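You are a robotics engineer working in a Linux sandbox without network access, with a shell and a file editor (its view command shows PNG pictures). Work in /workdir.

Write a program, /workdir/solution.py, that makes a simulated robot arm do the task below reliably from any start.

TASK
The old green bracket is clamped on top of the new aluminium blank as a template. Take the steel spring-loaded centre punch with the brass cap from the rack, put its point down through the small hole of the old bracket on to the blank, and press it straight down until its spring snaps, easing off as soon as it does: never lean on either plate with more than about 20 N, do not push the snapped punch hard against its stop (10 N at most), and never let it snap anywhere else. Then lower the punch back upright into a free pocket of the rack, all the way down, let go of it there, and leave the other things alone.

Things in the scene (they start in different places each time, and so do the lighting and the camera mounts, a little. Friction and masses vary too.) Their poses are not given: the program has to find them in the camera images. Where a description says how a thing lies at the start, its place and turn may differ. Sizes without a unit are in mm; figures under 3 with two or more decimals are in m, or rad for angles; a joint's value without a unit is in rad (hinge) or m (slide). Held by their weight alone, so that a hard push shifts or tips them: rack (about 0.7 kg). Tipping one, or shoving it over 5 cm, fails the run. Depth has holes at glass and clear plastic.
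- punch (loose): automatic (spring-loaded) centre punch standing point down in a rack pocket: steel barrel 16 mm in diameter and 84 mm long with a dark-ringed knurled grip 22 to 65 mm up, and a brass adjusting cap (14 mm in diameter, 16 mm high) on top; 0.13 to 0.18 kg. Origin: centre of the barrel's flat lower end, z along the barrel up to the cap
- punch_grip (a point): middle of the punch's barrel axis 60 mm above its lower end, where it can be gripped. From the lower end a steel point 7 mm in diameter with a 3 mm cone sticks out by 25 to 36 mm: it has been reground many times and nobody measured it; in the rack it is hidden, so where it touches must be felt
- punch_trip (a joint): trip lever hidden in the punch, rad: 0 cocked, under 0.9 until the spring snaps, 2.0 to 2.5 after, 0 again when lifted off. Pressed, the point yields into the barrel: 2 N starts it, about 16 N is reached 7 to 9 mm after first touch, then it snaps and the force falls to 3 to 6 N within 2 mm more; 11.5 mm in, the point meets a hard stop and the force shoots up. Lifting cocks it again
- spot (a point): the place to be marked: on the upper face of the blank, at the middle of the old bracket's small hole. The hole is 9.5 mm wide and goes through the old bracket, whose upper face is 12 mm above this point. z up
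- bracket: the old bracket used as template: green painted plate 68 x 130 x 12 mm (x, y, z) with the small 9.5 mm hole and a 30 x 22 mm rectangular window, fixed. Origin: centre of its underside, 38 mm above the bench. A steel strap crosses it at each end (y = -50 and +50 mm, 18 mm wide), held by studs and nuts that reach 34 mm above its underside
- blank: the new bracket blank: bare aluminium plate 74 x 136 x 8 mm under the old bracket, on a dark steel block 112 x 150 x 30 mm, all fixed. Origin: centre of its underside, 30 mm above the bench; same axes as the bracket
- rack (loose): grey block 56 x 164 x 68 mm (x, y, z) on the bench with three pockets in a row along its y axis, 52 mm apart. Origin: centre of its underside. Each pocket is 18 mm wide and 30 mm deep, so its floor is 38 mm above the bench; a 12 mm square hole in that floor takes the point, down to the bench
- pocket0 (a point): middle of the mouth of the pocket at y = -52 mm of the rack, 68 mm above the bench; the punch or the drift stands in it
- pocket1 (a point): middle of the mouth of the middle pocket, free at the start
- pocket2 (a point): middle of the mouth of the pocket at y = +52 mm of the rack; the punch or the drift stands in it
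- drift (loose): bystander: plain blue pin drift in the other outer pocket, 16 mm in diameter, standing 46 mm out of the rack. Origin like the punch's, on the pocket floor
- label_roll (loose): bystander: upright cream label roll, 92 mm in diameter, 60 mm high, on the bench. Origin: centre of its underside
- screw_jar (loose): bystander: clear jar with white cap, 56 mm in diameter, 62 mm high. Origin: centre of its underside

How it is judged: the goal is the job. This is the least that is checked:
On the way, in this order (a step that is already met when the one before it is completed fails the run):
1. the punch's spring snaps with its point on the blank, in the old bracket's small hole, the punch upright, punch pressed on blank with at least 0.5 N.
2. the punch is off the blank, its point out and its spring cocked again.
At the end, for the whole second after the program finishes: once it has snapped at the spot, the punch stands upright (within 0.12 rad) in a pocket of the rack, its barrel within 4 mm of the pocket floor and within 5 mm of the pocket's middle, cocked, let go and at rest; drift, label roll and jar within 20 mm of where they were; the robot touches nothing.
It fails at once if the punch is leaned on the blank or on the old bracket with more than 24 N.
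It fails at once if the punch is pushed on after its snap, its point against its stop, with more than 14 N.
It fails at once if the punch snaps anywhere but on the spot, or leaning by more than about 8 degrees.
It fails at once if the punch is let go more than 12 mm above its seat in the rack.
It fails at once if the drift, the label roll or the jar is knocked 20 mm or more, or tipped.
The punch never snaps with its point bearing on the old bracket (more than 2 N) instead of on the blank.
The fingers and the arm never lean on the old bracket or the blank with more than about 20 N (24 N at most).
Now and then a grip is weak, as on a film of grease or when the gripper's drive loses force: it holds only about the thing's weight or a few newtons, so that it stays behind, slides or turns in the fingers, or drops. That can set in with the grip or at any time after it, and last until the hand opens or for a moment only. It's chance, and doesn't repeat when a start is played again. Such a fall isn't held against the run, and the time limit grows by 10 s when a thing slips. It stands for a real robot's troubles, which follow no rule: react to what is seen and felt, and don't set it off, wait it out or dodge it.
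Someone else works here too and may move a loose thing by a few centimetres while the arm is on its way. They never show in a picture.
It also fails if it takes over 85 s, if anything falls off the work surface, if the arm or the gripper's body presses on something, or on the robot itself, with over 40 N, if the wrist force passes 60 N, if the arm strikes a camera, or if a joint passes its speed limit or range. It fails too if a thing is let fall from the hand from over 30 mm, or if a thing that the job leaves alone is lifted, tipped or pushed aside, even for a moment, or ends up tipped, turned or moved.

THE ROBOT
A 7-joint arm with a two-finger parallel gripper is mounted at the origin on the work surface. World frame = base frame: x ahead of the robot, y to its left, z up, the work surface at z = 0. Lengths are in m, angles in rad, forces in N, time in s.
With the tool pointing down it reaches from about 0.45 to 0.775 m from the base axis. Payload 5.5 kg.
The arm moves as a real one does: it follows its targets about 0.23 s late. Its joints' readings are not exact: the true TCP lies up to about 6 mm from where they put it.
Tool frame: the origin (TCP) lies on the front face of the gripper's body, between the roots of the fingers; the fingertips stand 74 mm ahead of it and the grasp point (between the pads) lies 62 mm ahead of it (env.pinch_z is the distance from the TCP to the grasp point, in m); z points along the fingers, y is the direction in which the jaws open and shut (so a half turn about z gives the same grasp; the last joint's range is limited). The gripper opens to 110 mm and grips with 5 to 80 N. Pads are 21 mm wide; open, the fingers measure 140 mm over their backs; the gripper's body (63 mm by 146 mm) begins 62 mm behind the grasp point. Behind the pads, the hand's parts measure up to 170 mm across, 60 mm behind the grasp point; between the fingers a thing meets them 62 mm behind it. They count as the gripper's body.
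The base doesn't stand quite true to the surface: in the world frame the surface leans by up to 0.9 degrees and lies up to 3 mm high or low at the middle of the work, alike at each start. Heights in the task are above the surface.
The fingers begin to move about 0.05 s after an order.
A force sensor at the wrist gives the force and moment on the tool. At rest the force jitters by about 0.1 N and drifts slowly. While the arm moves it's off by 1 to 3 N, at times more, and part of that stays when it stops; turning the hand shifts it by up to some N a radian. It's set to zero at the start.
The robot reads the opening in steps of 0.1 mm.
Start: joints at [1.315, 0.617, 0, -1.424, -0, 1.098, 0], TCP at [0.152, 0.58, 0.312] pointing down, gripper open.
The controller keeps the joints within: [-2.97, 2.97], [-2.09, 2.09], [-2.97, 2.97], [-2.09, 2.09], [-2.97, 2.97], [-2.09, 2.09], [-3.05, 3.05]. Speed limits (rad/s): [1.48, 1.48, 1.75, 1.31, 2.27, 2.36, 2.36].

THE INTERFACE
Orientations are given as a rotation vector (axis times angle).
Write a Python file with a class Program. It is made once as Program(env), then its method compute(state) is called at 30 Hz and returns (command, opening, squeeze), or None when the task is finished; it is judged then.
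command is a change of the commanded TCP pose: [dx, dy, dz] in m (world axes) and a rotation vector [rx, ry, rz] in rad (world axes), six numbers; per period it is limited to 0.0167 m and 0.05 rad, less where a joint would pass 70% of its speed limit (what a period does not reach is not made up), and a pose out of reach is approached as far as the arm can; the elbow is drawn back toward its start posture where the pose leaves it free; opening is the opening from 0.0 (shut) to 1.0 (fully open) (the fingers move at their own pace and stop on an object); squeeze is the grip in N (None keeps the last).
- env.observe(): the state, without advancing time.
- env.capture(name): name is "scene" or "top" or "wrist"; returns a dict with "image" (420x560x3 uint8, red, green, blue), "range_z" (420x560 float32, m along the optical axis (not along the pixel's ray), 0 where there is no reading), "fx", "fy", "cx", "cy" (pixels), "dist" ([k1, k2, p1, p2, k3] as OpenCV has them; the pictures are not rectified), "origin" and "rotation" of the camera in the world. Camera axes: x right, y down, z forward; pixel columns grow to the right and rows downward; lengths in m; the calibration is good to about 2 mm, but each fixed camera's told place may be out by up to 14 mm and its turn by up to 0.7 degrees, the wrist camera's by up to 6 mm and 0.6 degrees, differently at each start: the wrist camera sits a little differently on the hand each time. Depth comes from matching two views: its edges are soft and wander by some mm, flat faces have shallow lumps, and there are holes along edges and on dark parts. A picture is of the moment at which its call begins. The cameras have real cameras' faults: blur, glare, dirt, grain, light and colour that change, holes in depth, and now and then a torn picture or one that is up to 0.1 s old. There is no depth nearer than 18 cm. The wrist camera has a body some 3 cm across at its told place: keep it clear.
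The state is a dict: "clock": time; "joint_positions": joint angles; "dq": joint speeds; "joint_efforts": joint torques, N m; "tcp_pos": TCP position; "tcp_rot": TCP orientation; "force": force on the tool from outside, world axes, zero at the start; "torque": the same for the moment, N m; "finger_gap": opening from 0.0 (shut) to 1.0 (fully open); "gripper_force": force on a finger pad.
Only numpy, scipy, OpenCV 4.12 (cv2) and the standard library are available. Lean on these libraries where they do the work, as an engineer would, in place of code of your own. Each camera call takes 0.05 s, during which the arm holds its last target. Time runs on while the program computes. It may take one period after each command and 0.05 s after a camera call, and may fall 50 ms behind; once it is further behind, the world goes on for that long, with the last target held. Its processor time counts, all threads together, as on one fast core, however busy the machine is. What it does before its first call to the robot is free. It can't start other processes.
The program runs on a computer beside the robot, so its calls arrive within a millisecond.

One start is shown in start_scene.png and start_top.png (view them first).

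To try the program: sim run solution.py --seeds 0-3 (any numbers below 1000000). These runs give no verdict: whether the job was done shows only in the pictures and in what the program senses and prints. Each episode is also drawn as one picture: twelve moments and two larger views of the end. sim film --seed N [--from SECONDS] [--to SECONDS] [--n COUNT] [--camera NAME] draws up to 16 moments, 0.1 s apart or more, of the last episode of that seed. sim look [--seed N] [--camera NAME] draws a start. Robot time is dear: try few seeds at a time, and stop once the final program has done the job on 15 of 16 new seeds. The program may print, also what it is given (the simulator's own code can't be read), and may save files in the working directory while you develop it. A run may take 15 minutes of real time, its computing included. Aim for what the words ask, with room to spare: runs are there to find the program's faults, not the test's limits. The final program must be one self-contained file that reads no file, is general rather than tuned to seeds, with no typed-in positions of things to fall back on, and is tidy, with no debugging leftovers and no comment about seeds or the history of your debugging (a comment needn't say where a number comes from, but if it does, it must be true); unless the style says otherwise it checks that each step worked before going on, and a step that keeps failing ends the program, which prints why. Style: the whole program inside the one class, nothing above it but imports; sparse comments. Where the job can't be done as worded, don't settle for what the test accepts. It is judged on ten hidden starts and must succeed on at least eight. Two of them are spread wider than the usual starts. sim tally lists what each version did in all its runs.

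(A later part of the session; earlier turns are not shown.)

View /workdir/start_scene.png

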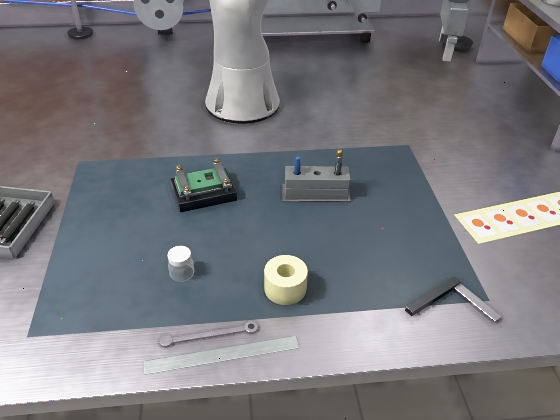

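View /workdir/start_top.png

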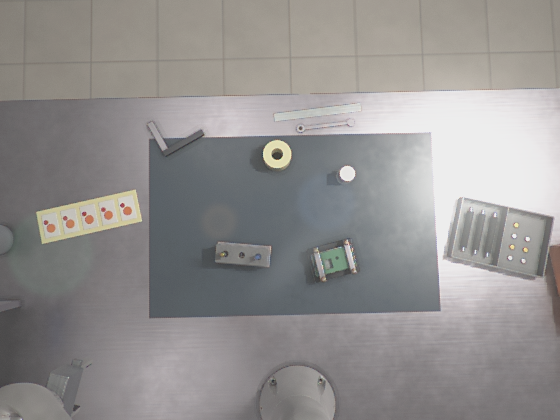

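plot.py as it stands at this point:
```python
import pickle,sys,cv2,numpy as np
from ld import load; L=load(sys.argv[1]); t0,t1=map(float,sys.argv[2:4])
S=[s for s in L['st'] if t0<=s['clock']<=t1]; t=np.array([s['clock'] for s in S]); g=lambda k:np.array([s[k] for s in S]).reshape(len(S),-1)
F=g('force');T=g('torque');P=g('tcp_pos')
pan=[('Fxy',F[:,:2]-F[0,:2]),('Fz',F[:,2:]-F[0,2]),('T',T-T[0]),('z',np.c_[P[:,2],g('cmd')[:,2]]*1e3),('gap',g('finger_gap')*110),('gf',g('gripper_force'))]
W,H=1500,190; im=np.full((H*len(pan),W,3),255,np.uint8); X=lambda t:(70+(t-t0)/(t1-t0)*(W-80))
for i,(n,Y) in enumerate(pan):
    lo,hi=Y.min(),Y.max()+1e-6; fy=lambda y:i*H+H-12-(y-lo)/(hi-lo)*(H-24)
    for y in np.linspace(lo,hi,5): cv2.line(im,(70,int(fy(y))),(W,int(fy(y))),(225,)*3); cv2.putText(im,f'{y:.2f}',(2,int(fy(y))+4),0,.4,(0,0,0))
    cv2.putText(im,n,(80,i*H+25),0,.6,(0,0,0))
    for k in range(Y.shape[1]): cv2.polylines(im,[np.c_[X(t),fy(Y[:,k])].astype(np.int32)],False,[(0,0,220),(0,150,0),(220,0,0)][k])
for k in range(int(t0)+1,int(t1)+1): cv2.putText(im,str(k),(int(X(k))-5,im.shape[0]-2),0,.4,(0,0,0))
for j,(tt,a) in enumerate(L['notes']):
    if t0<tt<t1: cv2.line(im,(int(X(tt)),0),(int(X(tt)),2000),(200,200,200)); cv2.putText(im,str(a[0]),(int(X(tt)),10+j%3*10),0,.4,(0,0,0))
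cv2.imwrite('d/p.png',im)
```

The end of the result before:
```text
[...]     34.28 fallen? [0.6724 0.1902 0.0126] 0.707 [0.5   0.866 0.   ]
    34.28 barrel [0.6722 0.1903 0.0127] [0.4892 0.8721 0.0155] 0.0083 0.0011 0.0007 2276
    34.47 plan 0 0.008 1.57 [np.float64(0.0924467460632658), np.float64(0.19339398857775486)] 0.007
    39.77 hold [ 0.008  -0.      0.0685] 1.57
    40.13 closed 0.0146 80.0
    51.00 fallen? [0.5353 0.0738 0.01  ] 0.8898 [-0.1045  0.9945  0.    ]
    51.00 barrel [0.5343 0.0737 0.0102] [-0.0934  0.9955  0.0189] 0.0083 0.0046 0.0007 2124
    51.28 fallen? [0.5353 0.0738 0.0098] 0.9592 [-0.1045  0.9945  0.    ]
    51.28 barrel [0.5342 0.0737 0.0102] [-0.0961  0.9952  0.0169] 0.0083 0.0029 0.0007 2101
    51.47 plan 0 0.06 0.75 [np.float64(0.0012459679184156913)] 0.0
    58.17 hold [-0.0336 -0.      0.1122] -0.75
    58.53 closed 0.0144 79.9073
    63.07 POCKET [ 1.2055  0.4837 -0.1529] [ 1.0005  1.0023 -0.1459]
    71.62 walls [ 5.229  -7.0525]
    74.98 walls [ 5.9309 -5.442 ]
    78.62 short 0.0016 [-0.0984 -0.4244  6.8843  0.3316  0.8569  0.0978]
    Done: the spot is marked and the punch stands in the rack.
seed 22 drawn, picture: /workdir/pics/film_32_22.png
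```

```bash
cd /workdir; python3 plot.py 22 34 84
```

View /workdir/d/p.png

View /workdir/pics/film_32_22.png

```bash
cd /workdir; sed -n 1,335p solution.py
```

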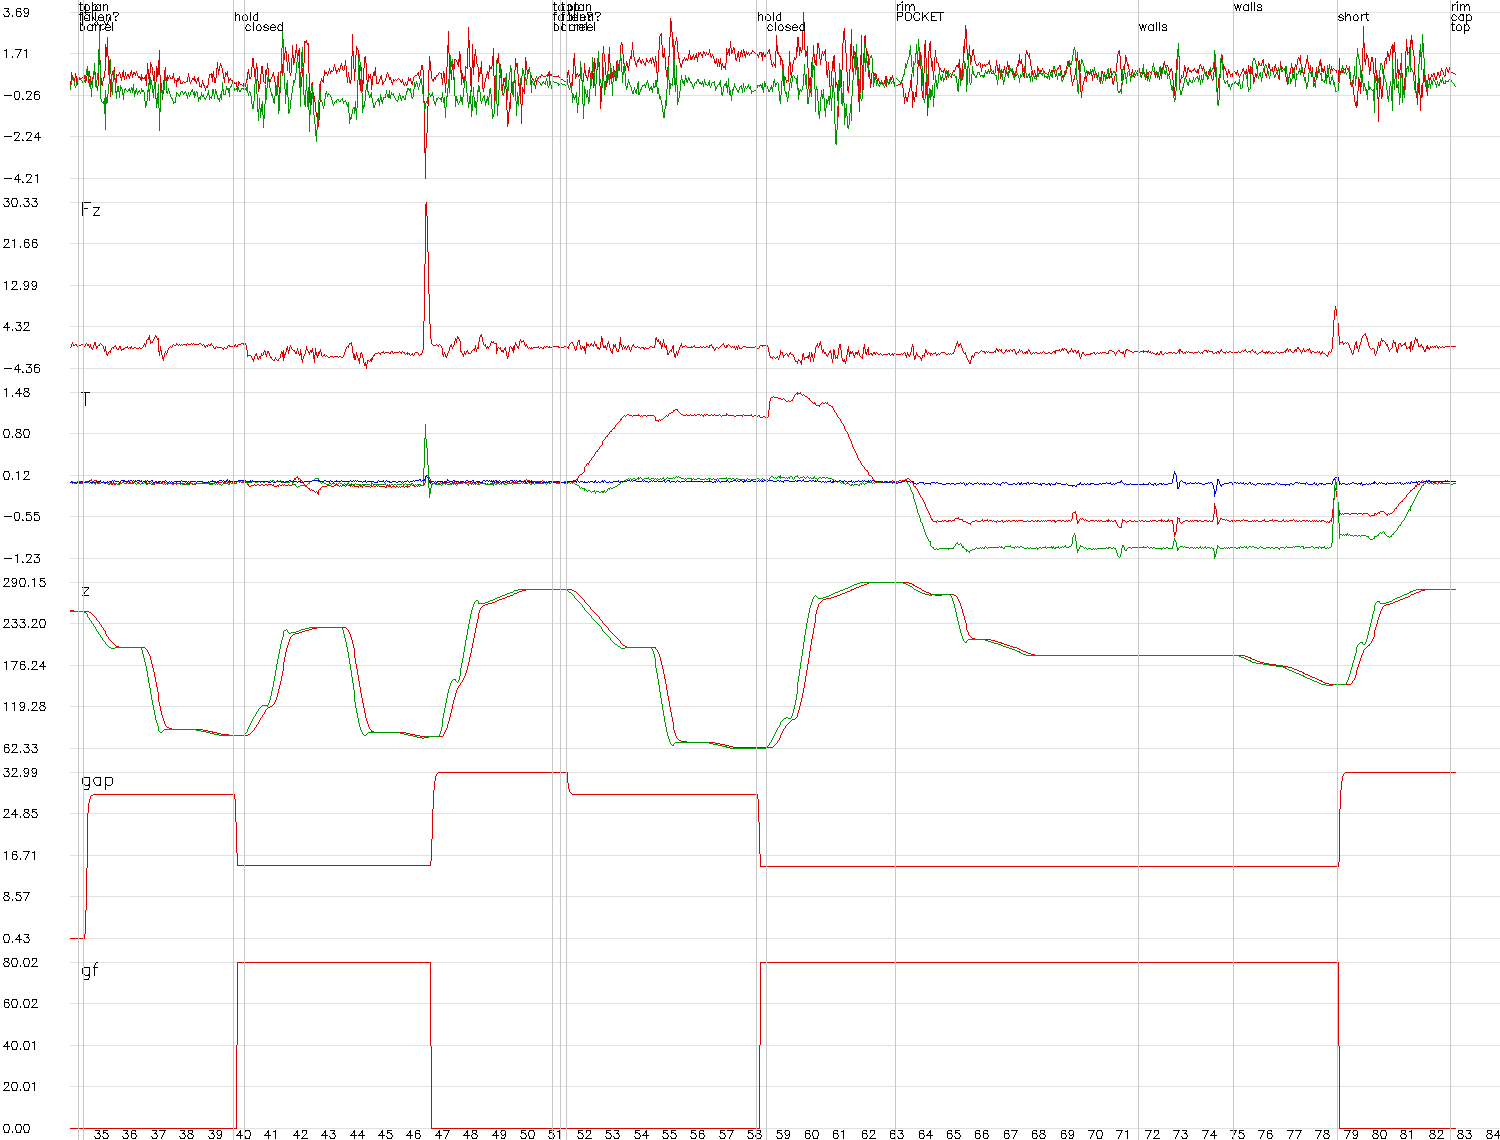

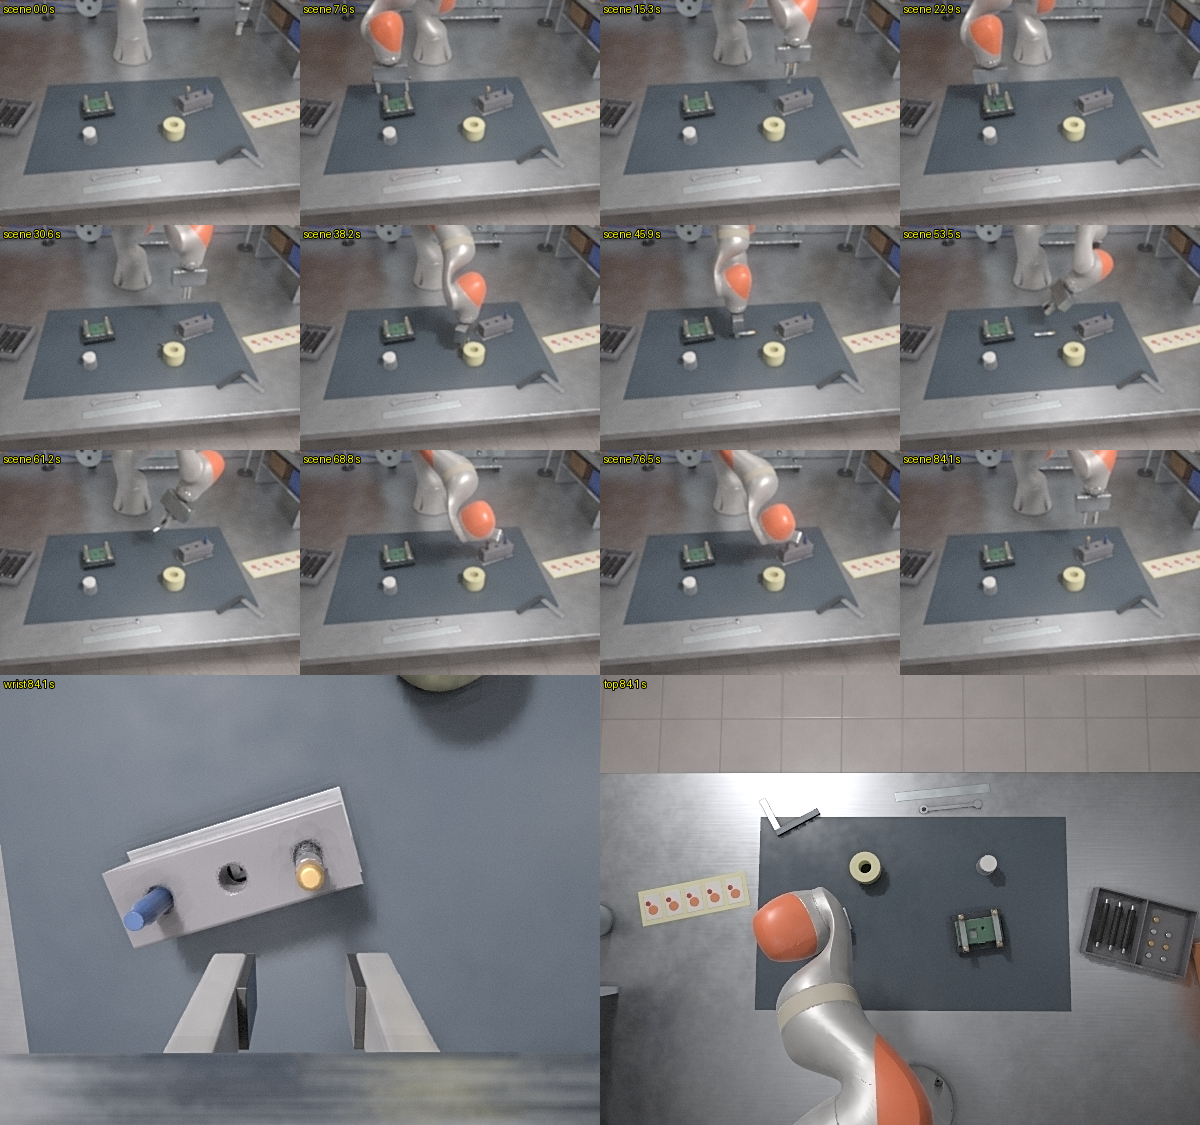

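```text
from itertools import product
from types import SimpleNamespace

import cv2
import numpy as np
from scipy.optimize import least_squares
from scipy.spatial import cKDTree
from scipy.spatial.transform import Rotation


class Program:
    """Marks the blank through the old bracket's small hole and puts the punch back in the rack.

    The job is a generator that yields one command per period. The "heel" is the centre of the
    barrel's lower end and "lean" the punch's angle to the tool axis, about the jaws' axis.
    """

    DT, LEAD = 1 / 30, 0.085
    JOINT_SPEEDS = np.array([1.48, 1.48, 1.75, 1.31, 2.27, 2.36, 2.36])
    SHOULDER, UPPER_ARM, FOREARM, HAND = 0.36, 0.42, 0.40, 0.21
    MAX_GAP, FINGER, PAD_HALF = 0.110, 0.074, 0.0105
    MAT = 0.001
    PLATE_TOP, PLATE, HOLE_R = 0.050, 0.012, 0.00475
    RACK_TOP, POCKET_DEPTH, POCKET_R = 0.068, 0.030, 0.009
    BARREL, BARREL_R = 0.084, 0.008
    CAP_MID, CAP_TOP, CAP_R = 0.091, 0.100, 0.007
    POINT_MIN, POINT_MAX, POINT_R, GRIP = 0.025, 0.036, 0.0035, 0.060
    CARRY = 0.163
    SQUEEZE, HARD_SQUEEZE, LIGHT_SQUEEZE = 50.0, 80.0, 15.0
    GREEN = np.float32([-0.6, 1, -0.4])

    class Failure(Exception):
        pass

    class Dropped(Exception):
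        pass

    def __init__(self, env):
        self.env = env
        self.state = self.pos = self.rot = self.yaw = self.mount = None
        self.overview = self.hole = self.hole_up = self.mouth = None
        self.opening, self.squeeze = 1.0, self.SQUEEZE
        self.up = np.array([0, 0, 1.0])
        self.cam_turn, self.cam_shift = np.eye(3), np.zeros(3)
        self.tare = np.zeros(6)
        self.nuts = []
        self.holding = self.marked = self.point_felt = False
        self.heel, self.lean, self.slide, self.cap_bias = None, 0.0, 0.0, 0.0
        self.point_length = self.POINT_MAX
        self.steps = self.job()

    def compute(self, state):
        self.state = state
        try:
            return next(self.steps, None)
        except self.Failure as why:
            print(f"Stopped: {why}.")
            return None

    # The job

    def job(self):
        self.sync()
        near = yield from self.prepare()
        astride = False
        for _ in range(7):
            if not astride:
                cap = yield from self.locate(near)
                if self.marked:
                    print("Done: the spot is marked and the punch stands in the rack.")
                    return
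                astride = yield from self.approach(cap)
            try:
                if astride and (yield from self.take()):
                    yield from self.mark()
                astride = False
                if self.holding:
                    yield from self.stow()
                    astride = not self.marked and self.lean == 0
                    if not astride:
                        yield from self.withdraw()
                near = self.mouth
            except self.Dropped:
                near, astride = (yield from self.back_off()), False
        raise self.Failure("the punch could not be gripped and snapped on the spot in seven tries")

    def prepare(self):
        (bracket, rack), self.overview = yield from self.must_see("the bracket or the rack", "top", self.find_things)
        bearings = [np.arctan2(p[1], p[0]) for p in (bracket, rack)]
        self.yaw = np.mean(bearings)
        turned = self.yaw + (1.7 if self.yaw - bearings[0] < 1.1 else -1.7)
        yield from self.move(bracket + self.up * 0.19, self.facing_down(turned))
        hole, v = yield from self.must_see("the small hole", "wrist", self.find_hole, bracket, 0.07)
        self.nuts = self.brass_spots(v)
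        yield from self.move(hole + self.up * 0.16)
        for yaw in (self.yaw, turned, self.yaw):
            first = yield from self.must_see("the small hole", "wrist", self.find_hole, hole, 0.035)
            yield from self.move(self.pos, self.facing_down(yaw))
            second = yield from self.must_see("the small hole", "wrist", self.find_hole, hole, 0.035)
            if self.calibrate(first, second):
                break
        else:
            raise self.Failure("the wrist camera could not be calibrated")
        hole, v = yield from self.must_see("the small hole", "wrist", self.find_hole, hole, 0.035)
        self.nuts = [p for p in self.nuts + self.brass_spots(v) if np.linalg.norm(p - hole) < 0.11]
        self.hole, self.hole_up, self.up = hole, v.up, v.up
        yield from self.glide(self.pos + self.up * 0.03)
        return rack

    def locate(self, near):
        """The cap of the punch standing in the rack. A punch found elsewhere is put there first."""
        for _ in range(6):
            cap, axis, v = yield from self.search(near)
            self.up = v.up
            if axis is None:
                return cap
            try:
                near = yield from self.recover(cap, axis, v)
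            except self.Dropped:
                near = yield from self.back_off()
        raise self.Failure("the fallen punch could not be put back in the rack")

    def search(self, near):
        stations = [(-0.025, 0, 0.28), (0.05, 0, 0.33), (-0.14, 0, 0.36),
                    (-0.05, 0.22, 0.40), (-0.05, -0.22, 0.40), (0.2, 0, 0.36)]
        for dx, dy, height in stations:
            spot = near[:2] + (dx, dy)
            spot *= np.clip(np.linalg.norm(spot), 0.42, 0.75) / np.linalg.norm(spot)
            yield from self.move(np.r_[spot, height], self.facing_down(self.yaw))
            last = None
            for _ in range(12):
                found, v = yield from self.look("wrist", self.find_punch, near, tries=2)
                if found is None:
                    break
                if found[1] is None or (last is not None and np.linalg.norm(found[0] - last) < 0.0015):
                    return *found, v
                last = found[0]
                yield from self.wait(0.1)
        raise self.Failure("the punch is nowhere to be seen at rest")

    def approach(self, cap):
        """Take a close look at the standing punch. False if it is no longer there."""
        self.opening = 0.5
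        yield from self.move(cap + self.up * 0.1, self.facing_down(self.yaw))
        seen, _ = yield from self.look("wrist", self.refine_cap, cap)
        self.mouth = (cap if seen is None else seen) - self.up * (self.CAP_MID - self.POCKET_DEPTH)
        return seen is not None

    def take(self):
        """Grip the standing punch and lift it clear. False if it is not held firmly."""
        self.set_hold(0.0, 0.0)
        grasp = self.tcp_for(self.mouth - self.up * self.POCKET_DEPTH)
        yield from self.move(grasp)
        for _ in range(3):
            if not (yield from self.cap_between_fingers()):
                break
            self.squeeze = self.SQUEEZE
            if (yield from self.close()):
                yield from self.move(grasp + self.up * 0.008)
                yield from self.check_hold(with_lean=False)
                if abs(self.slide) < 0.0015:
                    self.holding = True
                    yield from self.move(self.tcp_for(self.above(self.mouth, self.RACK_TOP)))
                    yield from self.check_hold()
                    return abs(self.slide) < 0.002 and abs(self.lean) < 0.05 and self.grip_is_strong()
                yield from self.move(grasp + self.up * max(self.slide, 0))
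            print("The grip is weak; gripping again.")
            yield from self.open()
            self.set_hold(0.0, 0.0)
            yield from self.move(grasp)
        yield from self.withdraw()
        return False

    def mark(self):
        """Try to make the mark. Gives up, for a new grip in the rack, if the punch is not held well."""
        hole = self.hole
        up = self.up = self.hole_up
        yield from self.move(self.tcp_for(self.above(hole, self.PLATE_TOP)), self.facing_down(self.yaw, self.lean))
        yield from self.check_hold()
        if not (-0.008 < self.slide < 0.025 and abs(self.lean) < 0.15 and self.grip_is_strong()):
            return
        rot = self.facing_down(self.yaw, self.lean)
        beside = self.facing_down(self.yaw).apply([0.009, 0, 0])
        yield from self.move(self.tcp_for(hole + beside + up * (self.point_length + 0.004), rot), rot)
        yield from self.check_hold()
        if (self.facing_down(self.yaw, self.lean) * rot.inv()).magnitude() > 0.06:
            return
        seen, _ = yield from self.look("wrist", self.refine_hole, hole, tries=2)
        hole = hole if seen is None else seen
        if self.slide or not self.point_felt:
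            self.point_felt = yield from self.measure_point(hole)
        if self.point_felt and (yield from self.enter_hole(hole)):
            self.marked = yield from self.press(hole)
        yield from self.glide(self.pos + up * 0.026)
        if not self.marked:
            print("The punch did not snap; taking it back for a new grip.")

    def measure_point(self, hole):
        """A light touch on the old bracket beside the hole tells how far the point sticks out."""
        yield from self.zero()
        if not (yield from self.feel(-self.up, 0.024, 0.009, 1.2)):
            return False
        length = self.heel_height(hole)
        yield from self.glide(self.state["tcp_pos"] + self.up * 0.003)
        yield from self.wait(0.1)
        if not self.POINT_MIN - 0.005 < length < self.POINT_MAX + 0.004:
            return False
        self.point_length = length
        return True

    def enter_hole(self, hole):
        aim = hole + self.up * (self.point_length + 0.003)
        for _ in range(4):
            yield from self.move(self.tcp_for(aim))
            yield from self.zero()
            if not (yield from self.feel(-self.up, 0.013, 0.009, 1.2, twist=0.1)):
                return True
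            push = np.cross(self.up, self.load()[3:])
            aim = aim + 0.001 * push / max(np.linalg.norm(push), 0.08)
            yield from self.glide(self.pos + self.up * ((self.tcp_for(aim) - self.pos) @ self.up))
        return False

    def press(self, hole):
        """Press until the force collapses. True if that was the spring and not the grip."""
        def depth():
            return self.point_length - self.heel_height(hole) - self.PLATE

        peak, trail, slips = 0.0, [], 0
        for _ in range(300):
            yield from self.step(-self.up * (0.005 if peak < 11 else 0.0025) * self.DT)
            force = self.load()[:3] @ self.up
            peak = max(peak, force)
            trail.append((depth(), force))
            if force > 18.5 or force > 9 + 2000 * depth() > 2:
                return False
            earlier = [f for d, f in trail if 0.0015 < depth() - d < 0.002]
            level = depth() > 0.002 and peak < 13.5 and bool(earlier) and force < np.mean(earlier) + 1
            if not (level or force < peak - 6.5 or depth() > 0.0102):
                continue
            slide = self.slide
            yield from self.wait(0.25)
            yield from self.check_hold(with_lean=False)
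            force = self.load()[:3] @ self.up
            if peak > 13 and force < 8 and depth() > 0.008:
                return True
            slips += 1
            if slips > 1 or self.slide == slide or self.slide < -0.011:
                return False
            peak, trail = force, []
        return False

    def stow(self):
        """Carry the punch to a free pocket, lower it to the floor and let go."""
        askew = abs(self.lean) > 0.3
        for _ in range(3):
            down = self.facing_down(self.yaw)
            station = (self.above(self.mouth, self.RACK_TOP) + down.apply([0.012, 0.045 * askew, 0])
                       + self.up * (self.env.pinch_z + self.GRIP + max(self.slide, 0)))
            yield from self.glide(self.pos + self.up * max((station - self.pos) @ self.up - 0.02, 0))
            yield from self.move(station, down)
            yield from self.check_hold()
            self.mouth, v = yield from self.must_see("a free pocket", "wrist", self.find_pocket, self.mouth, 0.11)
            self.up = v.up
            rot = self.stowing_turn(v) if askew else self.facing_down(self.yaw, self.lean)
            if askew:
                yield from self.move(self.tcp_for(self.above(self.mouth, self.RACK_TOP), rot), rot)
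            hover = self.point_length + (0.008 if askew else 0.004)
            yield from self.move(self.tcp_for(self.mouth + self.up * hover, rot), rot)
            if (yield from self.insert(askew)):
                heel = self.pos + self.rot.apply(self.heel)
                self.mouth = heel + self.up * ((self.mouth - heel) @ self.up)
                yield from self.open()
                return
        raise self.Failure("the punch will not go down into a pocket")

    def insert(self, unsure):
        """Lower the punch from over the pocket's mouth. True once it is down on the floor."""
        yield from self.zero()
        if (yield from self.lower(self.point_length - 0.005, 0.013, 1.5)) or (yield from self.lower(0.012, 0.018, 1.5)):
            yield from self.glide(self.pos + self.up * 0.008)
            return False
        for nudge in ((0, 0), (0, 0), (1, 0), (-2, 0), (1, 1), (0, -2)):
            if any(nudge):
                yield from self.move(self.pos + np.r_[nudge, 0] * 0.001)
            elif unsure:
                yield from self.centre_in_pocket()
            yield from self.lower_to_floor()
            yield from self.step(self.up * ((self.state["tcp_pos"] - self.pos) @ self.up + 0.0003))
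            yield from self.wait(0.1)
            yield from self.check_hold(with_lean=False)
            short = self.heel_height(self.mouth) + self.POCKET_DEPTH
            if short < 0.008:
                return True
            unsure = True
            yield from self.move(self.pos + self.up * max(0.005 - self.heel_height(self.mouth), 0.005))
            yield from self.zero()
        return False

    def lower_to_floor(self):
        floor = -self.POCKET_DEPTH
        if (yield from self.lower(0.002, 0.018, 2.0)) or (yield from self.lower(-0.004, 0.006, 2.0)):
            return
        if (yield from self.lower(floor + 0.002, 0.018, 2.5)):
            if self.heel_height(self.mouth) > -0.006:
                return
            # A punch that binds in the pocket straightens itself in a lighter grip.
            self.squeeze = self.LIGHT_SQUEEZE
            yield from self.move(np.array(self.state["tcp_pos"]))
            yield from self.lower(floor - 0.005, 0.007, 8.0)
            self.squeeze = self.SQUEEZE
        else:
            yield from self.lower(floor - 0.007, 0.004, 2.0)

    def lower(self, height, speed, limit):
        far = (self.pos - self.tcp_for(self.mouth)) @ self.up - height
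        return (yield from self.feel(-self.up, far, speed, limit, give=0.003))

    def centre_in_pocket(self):
        """With only the point in the pocket, find the middle between its walls."""
        yield from self.move(self.pos + self.up * max(0.010 - self.heel_height(self.mouth), 0))
        jaws = self.rot.apply([0, 1, 0])
        for axis in (np.cross(jaws, self.up), jaws):
            start, walls = self.pos, []
            yield from self.zero()
            for way in (axis, -axis):
                yield from self.feel(way, 0.014, 0.007, 2.5, twist=0.07)
                walls.append((self.state["tcp_pos"] - start) @ axis)
                yield from self.glide(start + axis * (walls[0] - 0.008 if len(walls) == 1 else np.mean(walls)))
                yield from self.wait(0.45)
        yield from self.zero()

    def close(self):
        self.opening = 0.0
        yield from self.wait(0.3)
        for _ in range(30):
```

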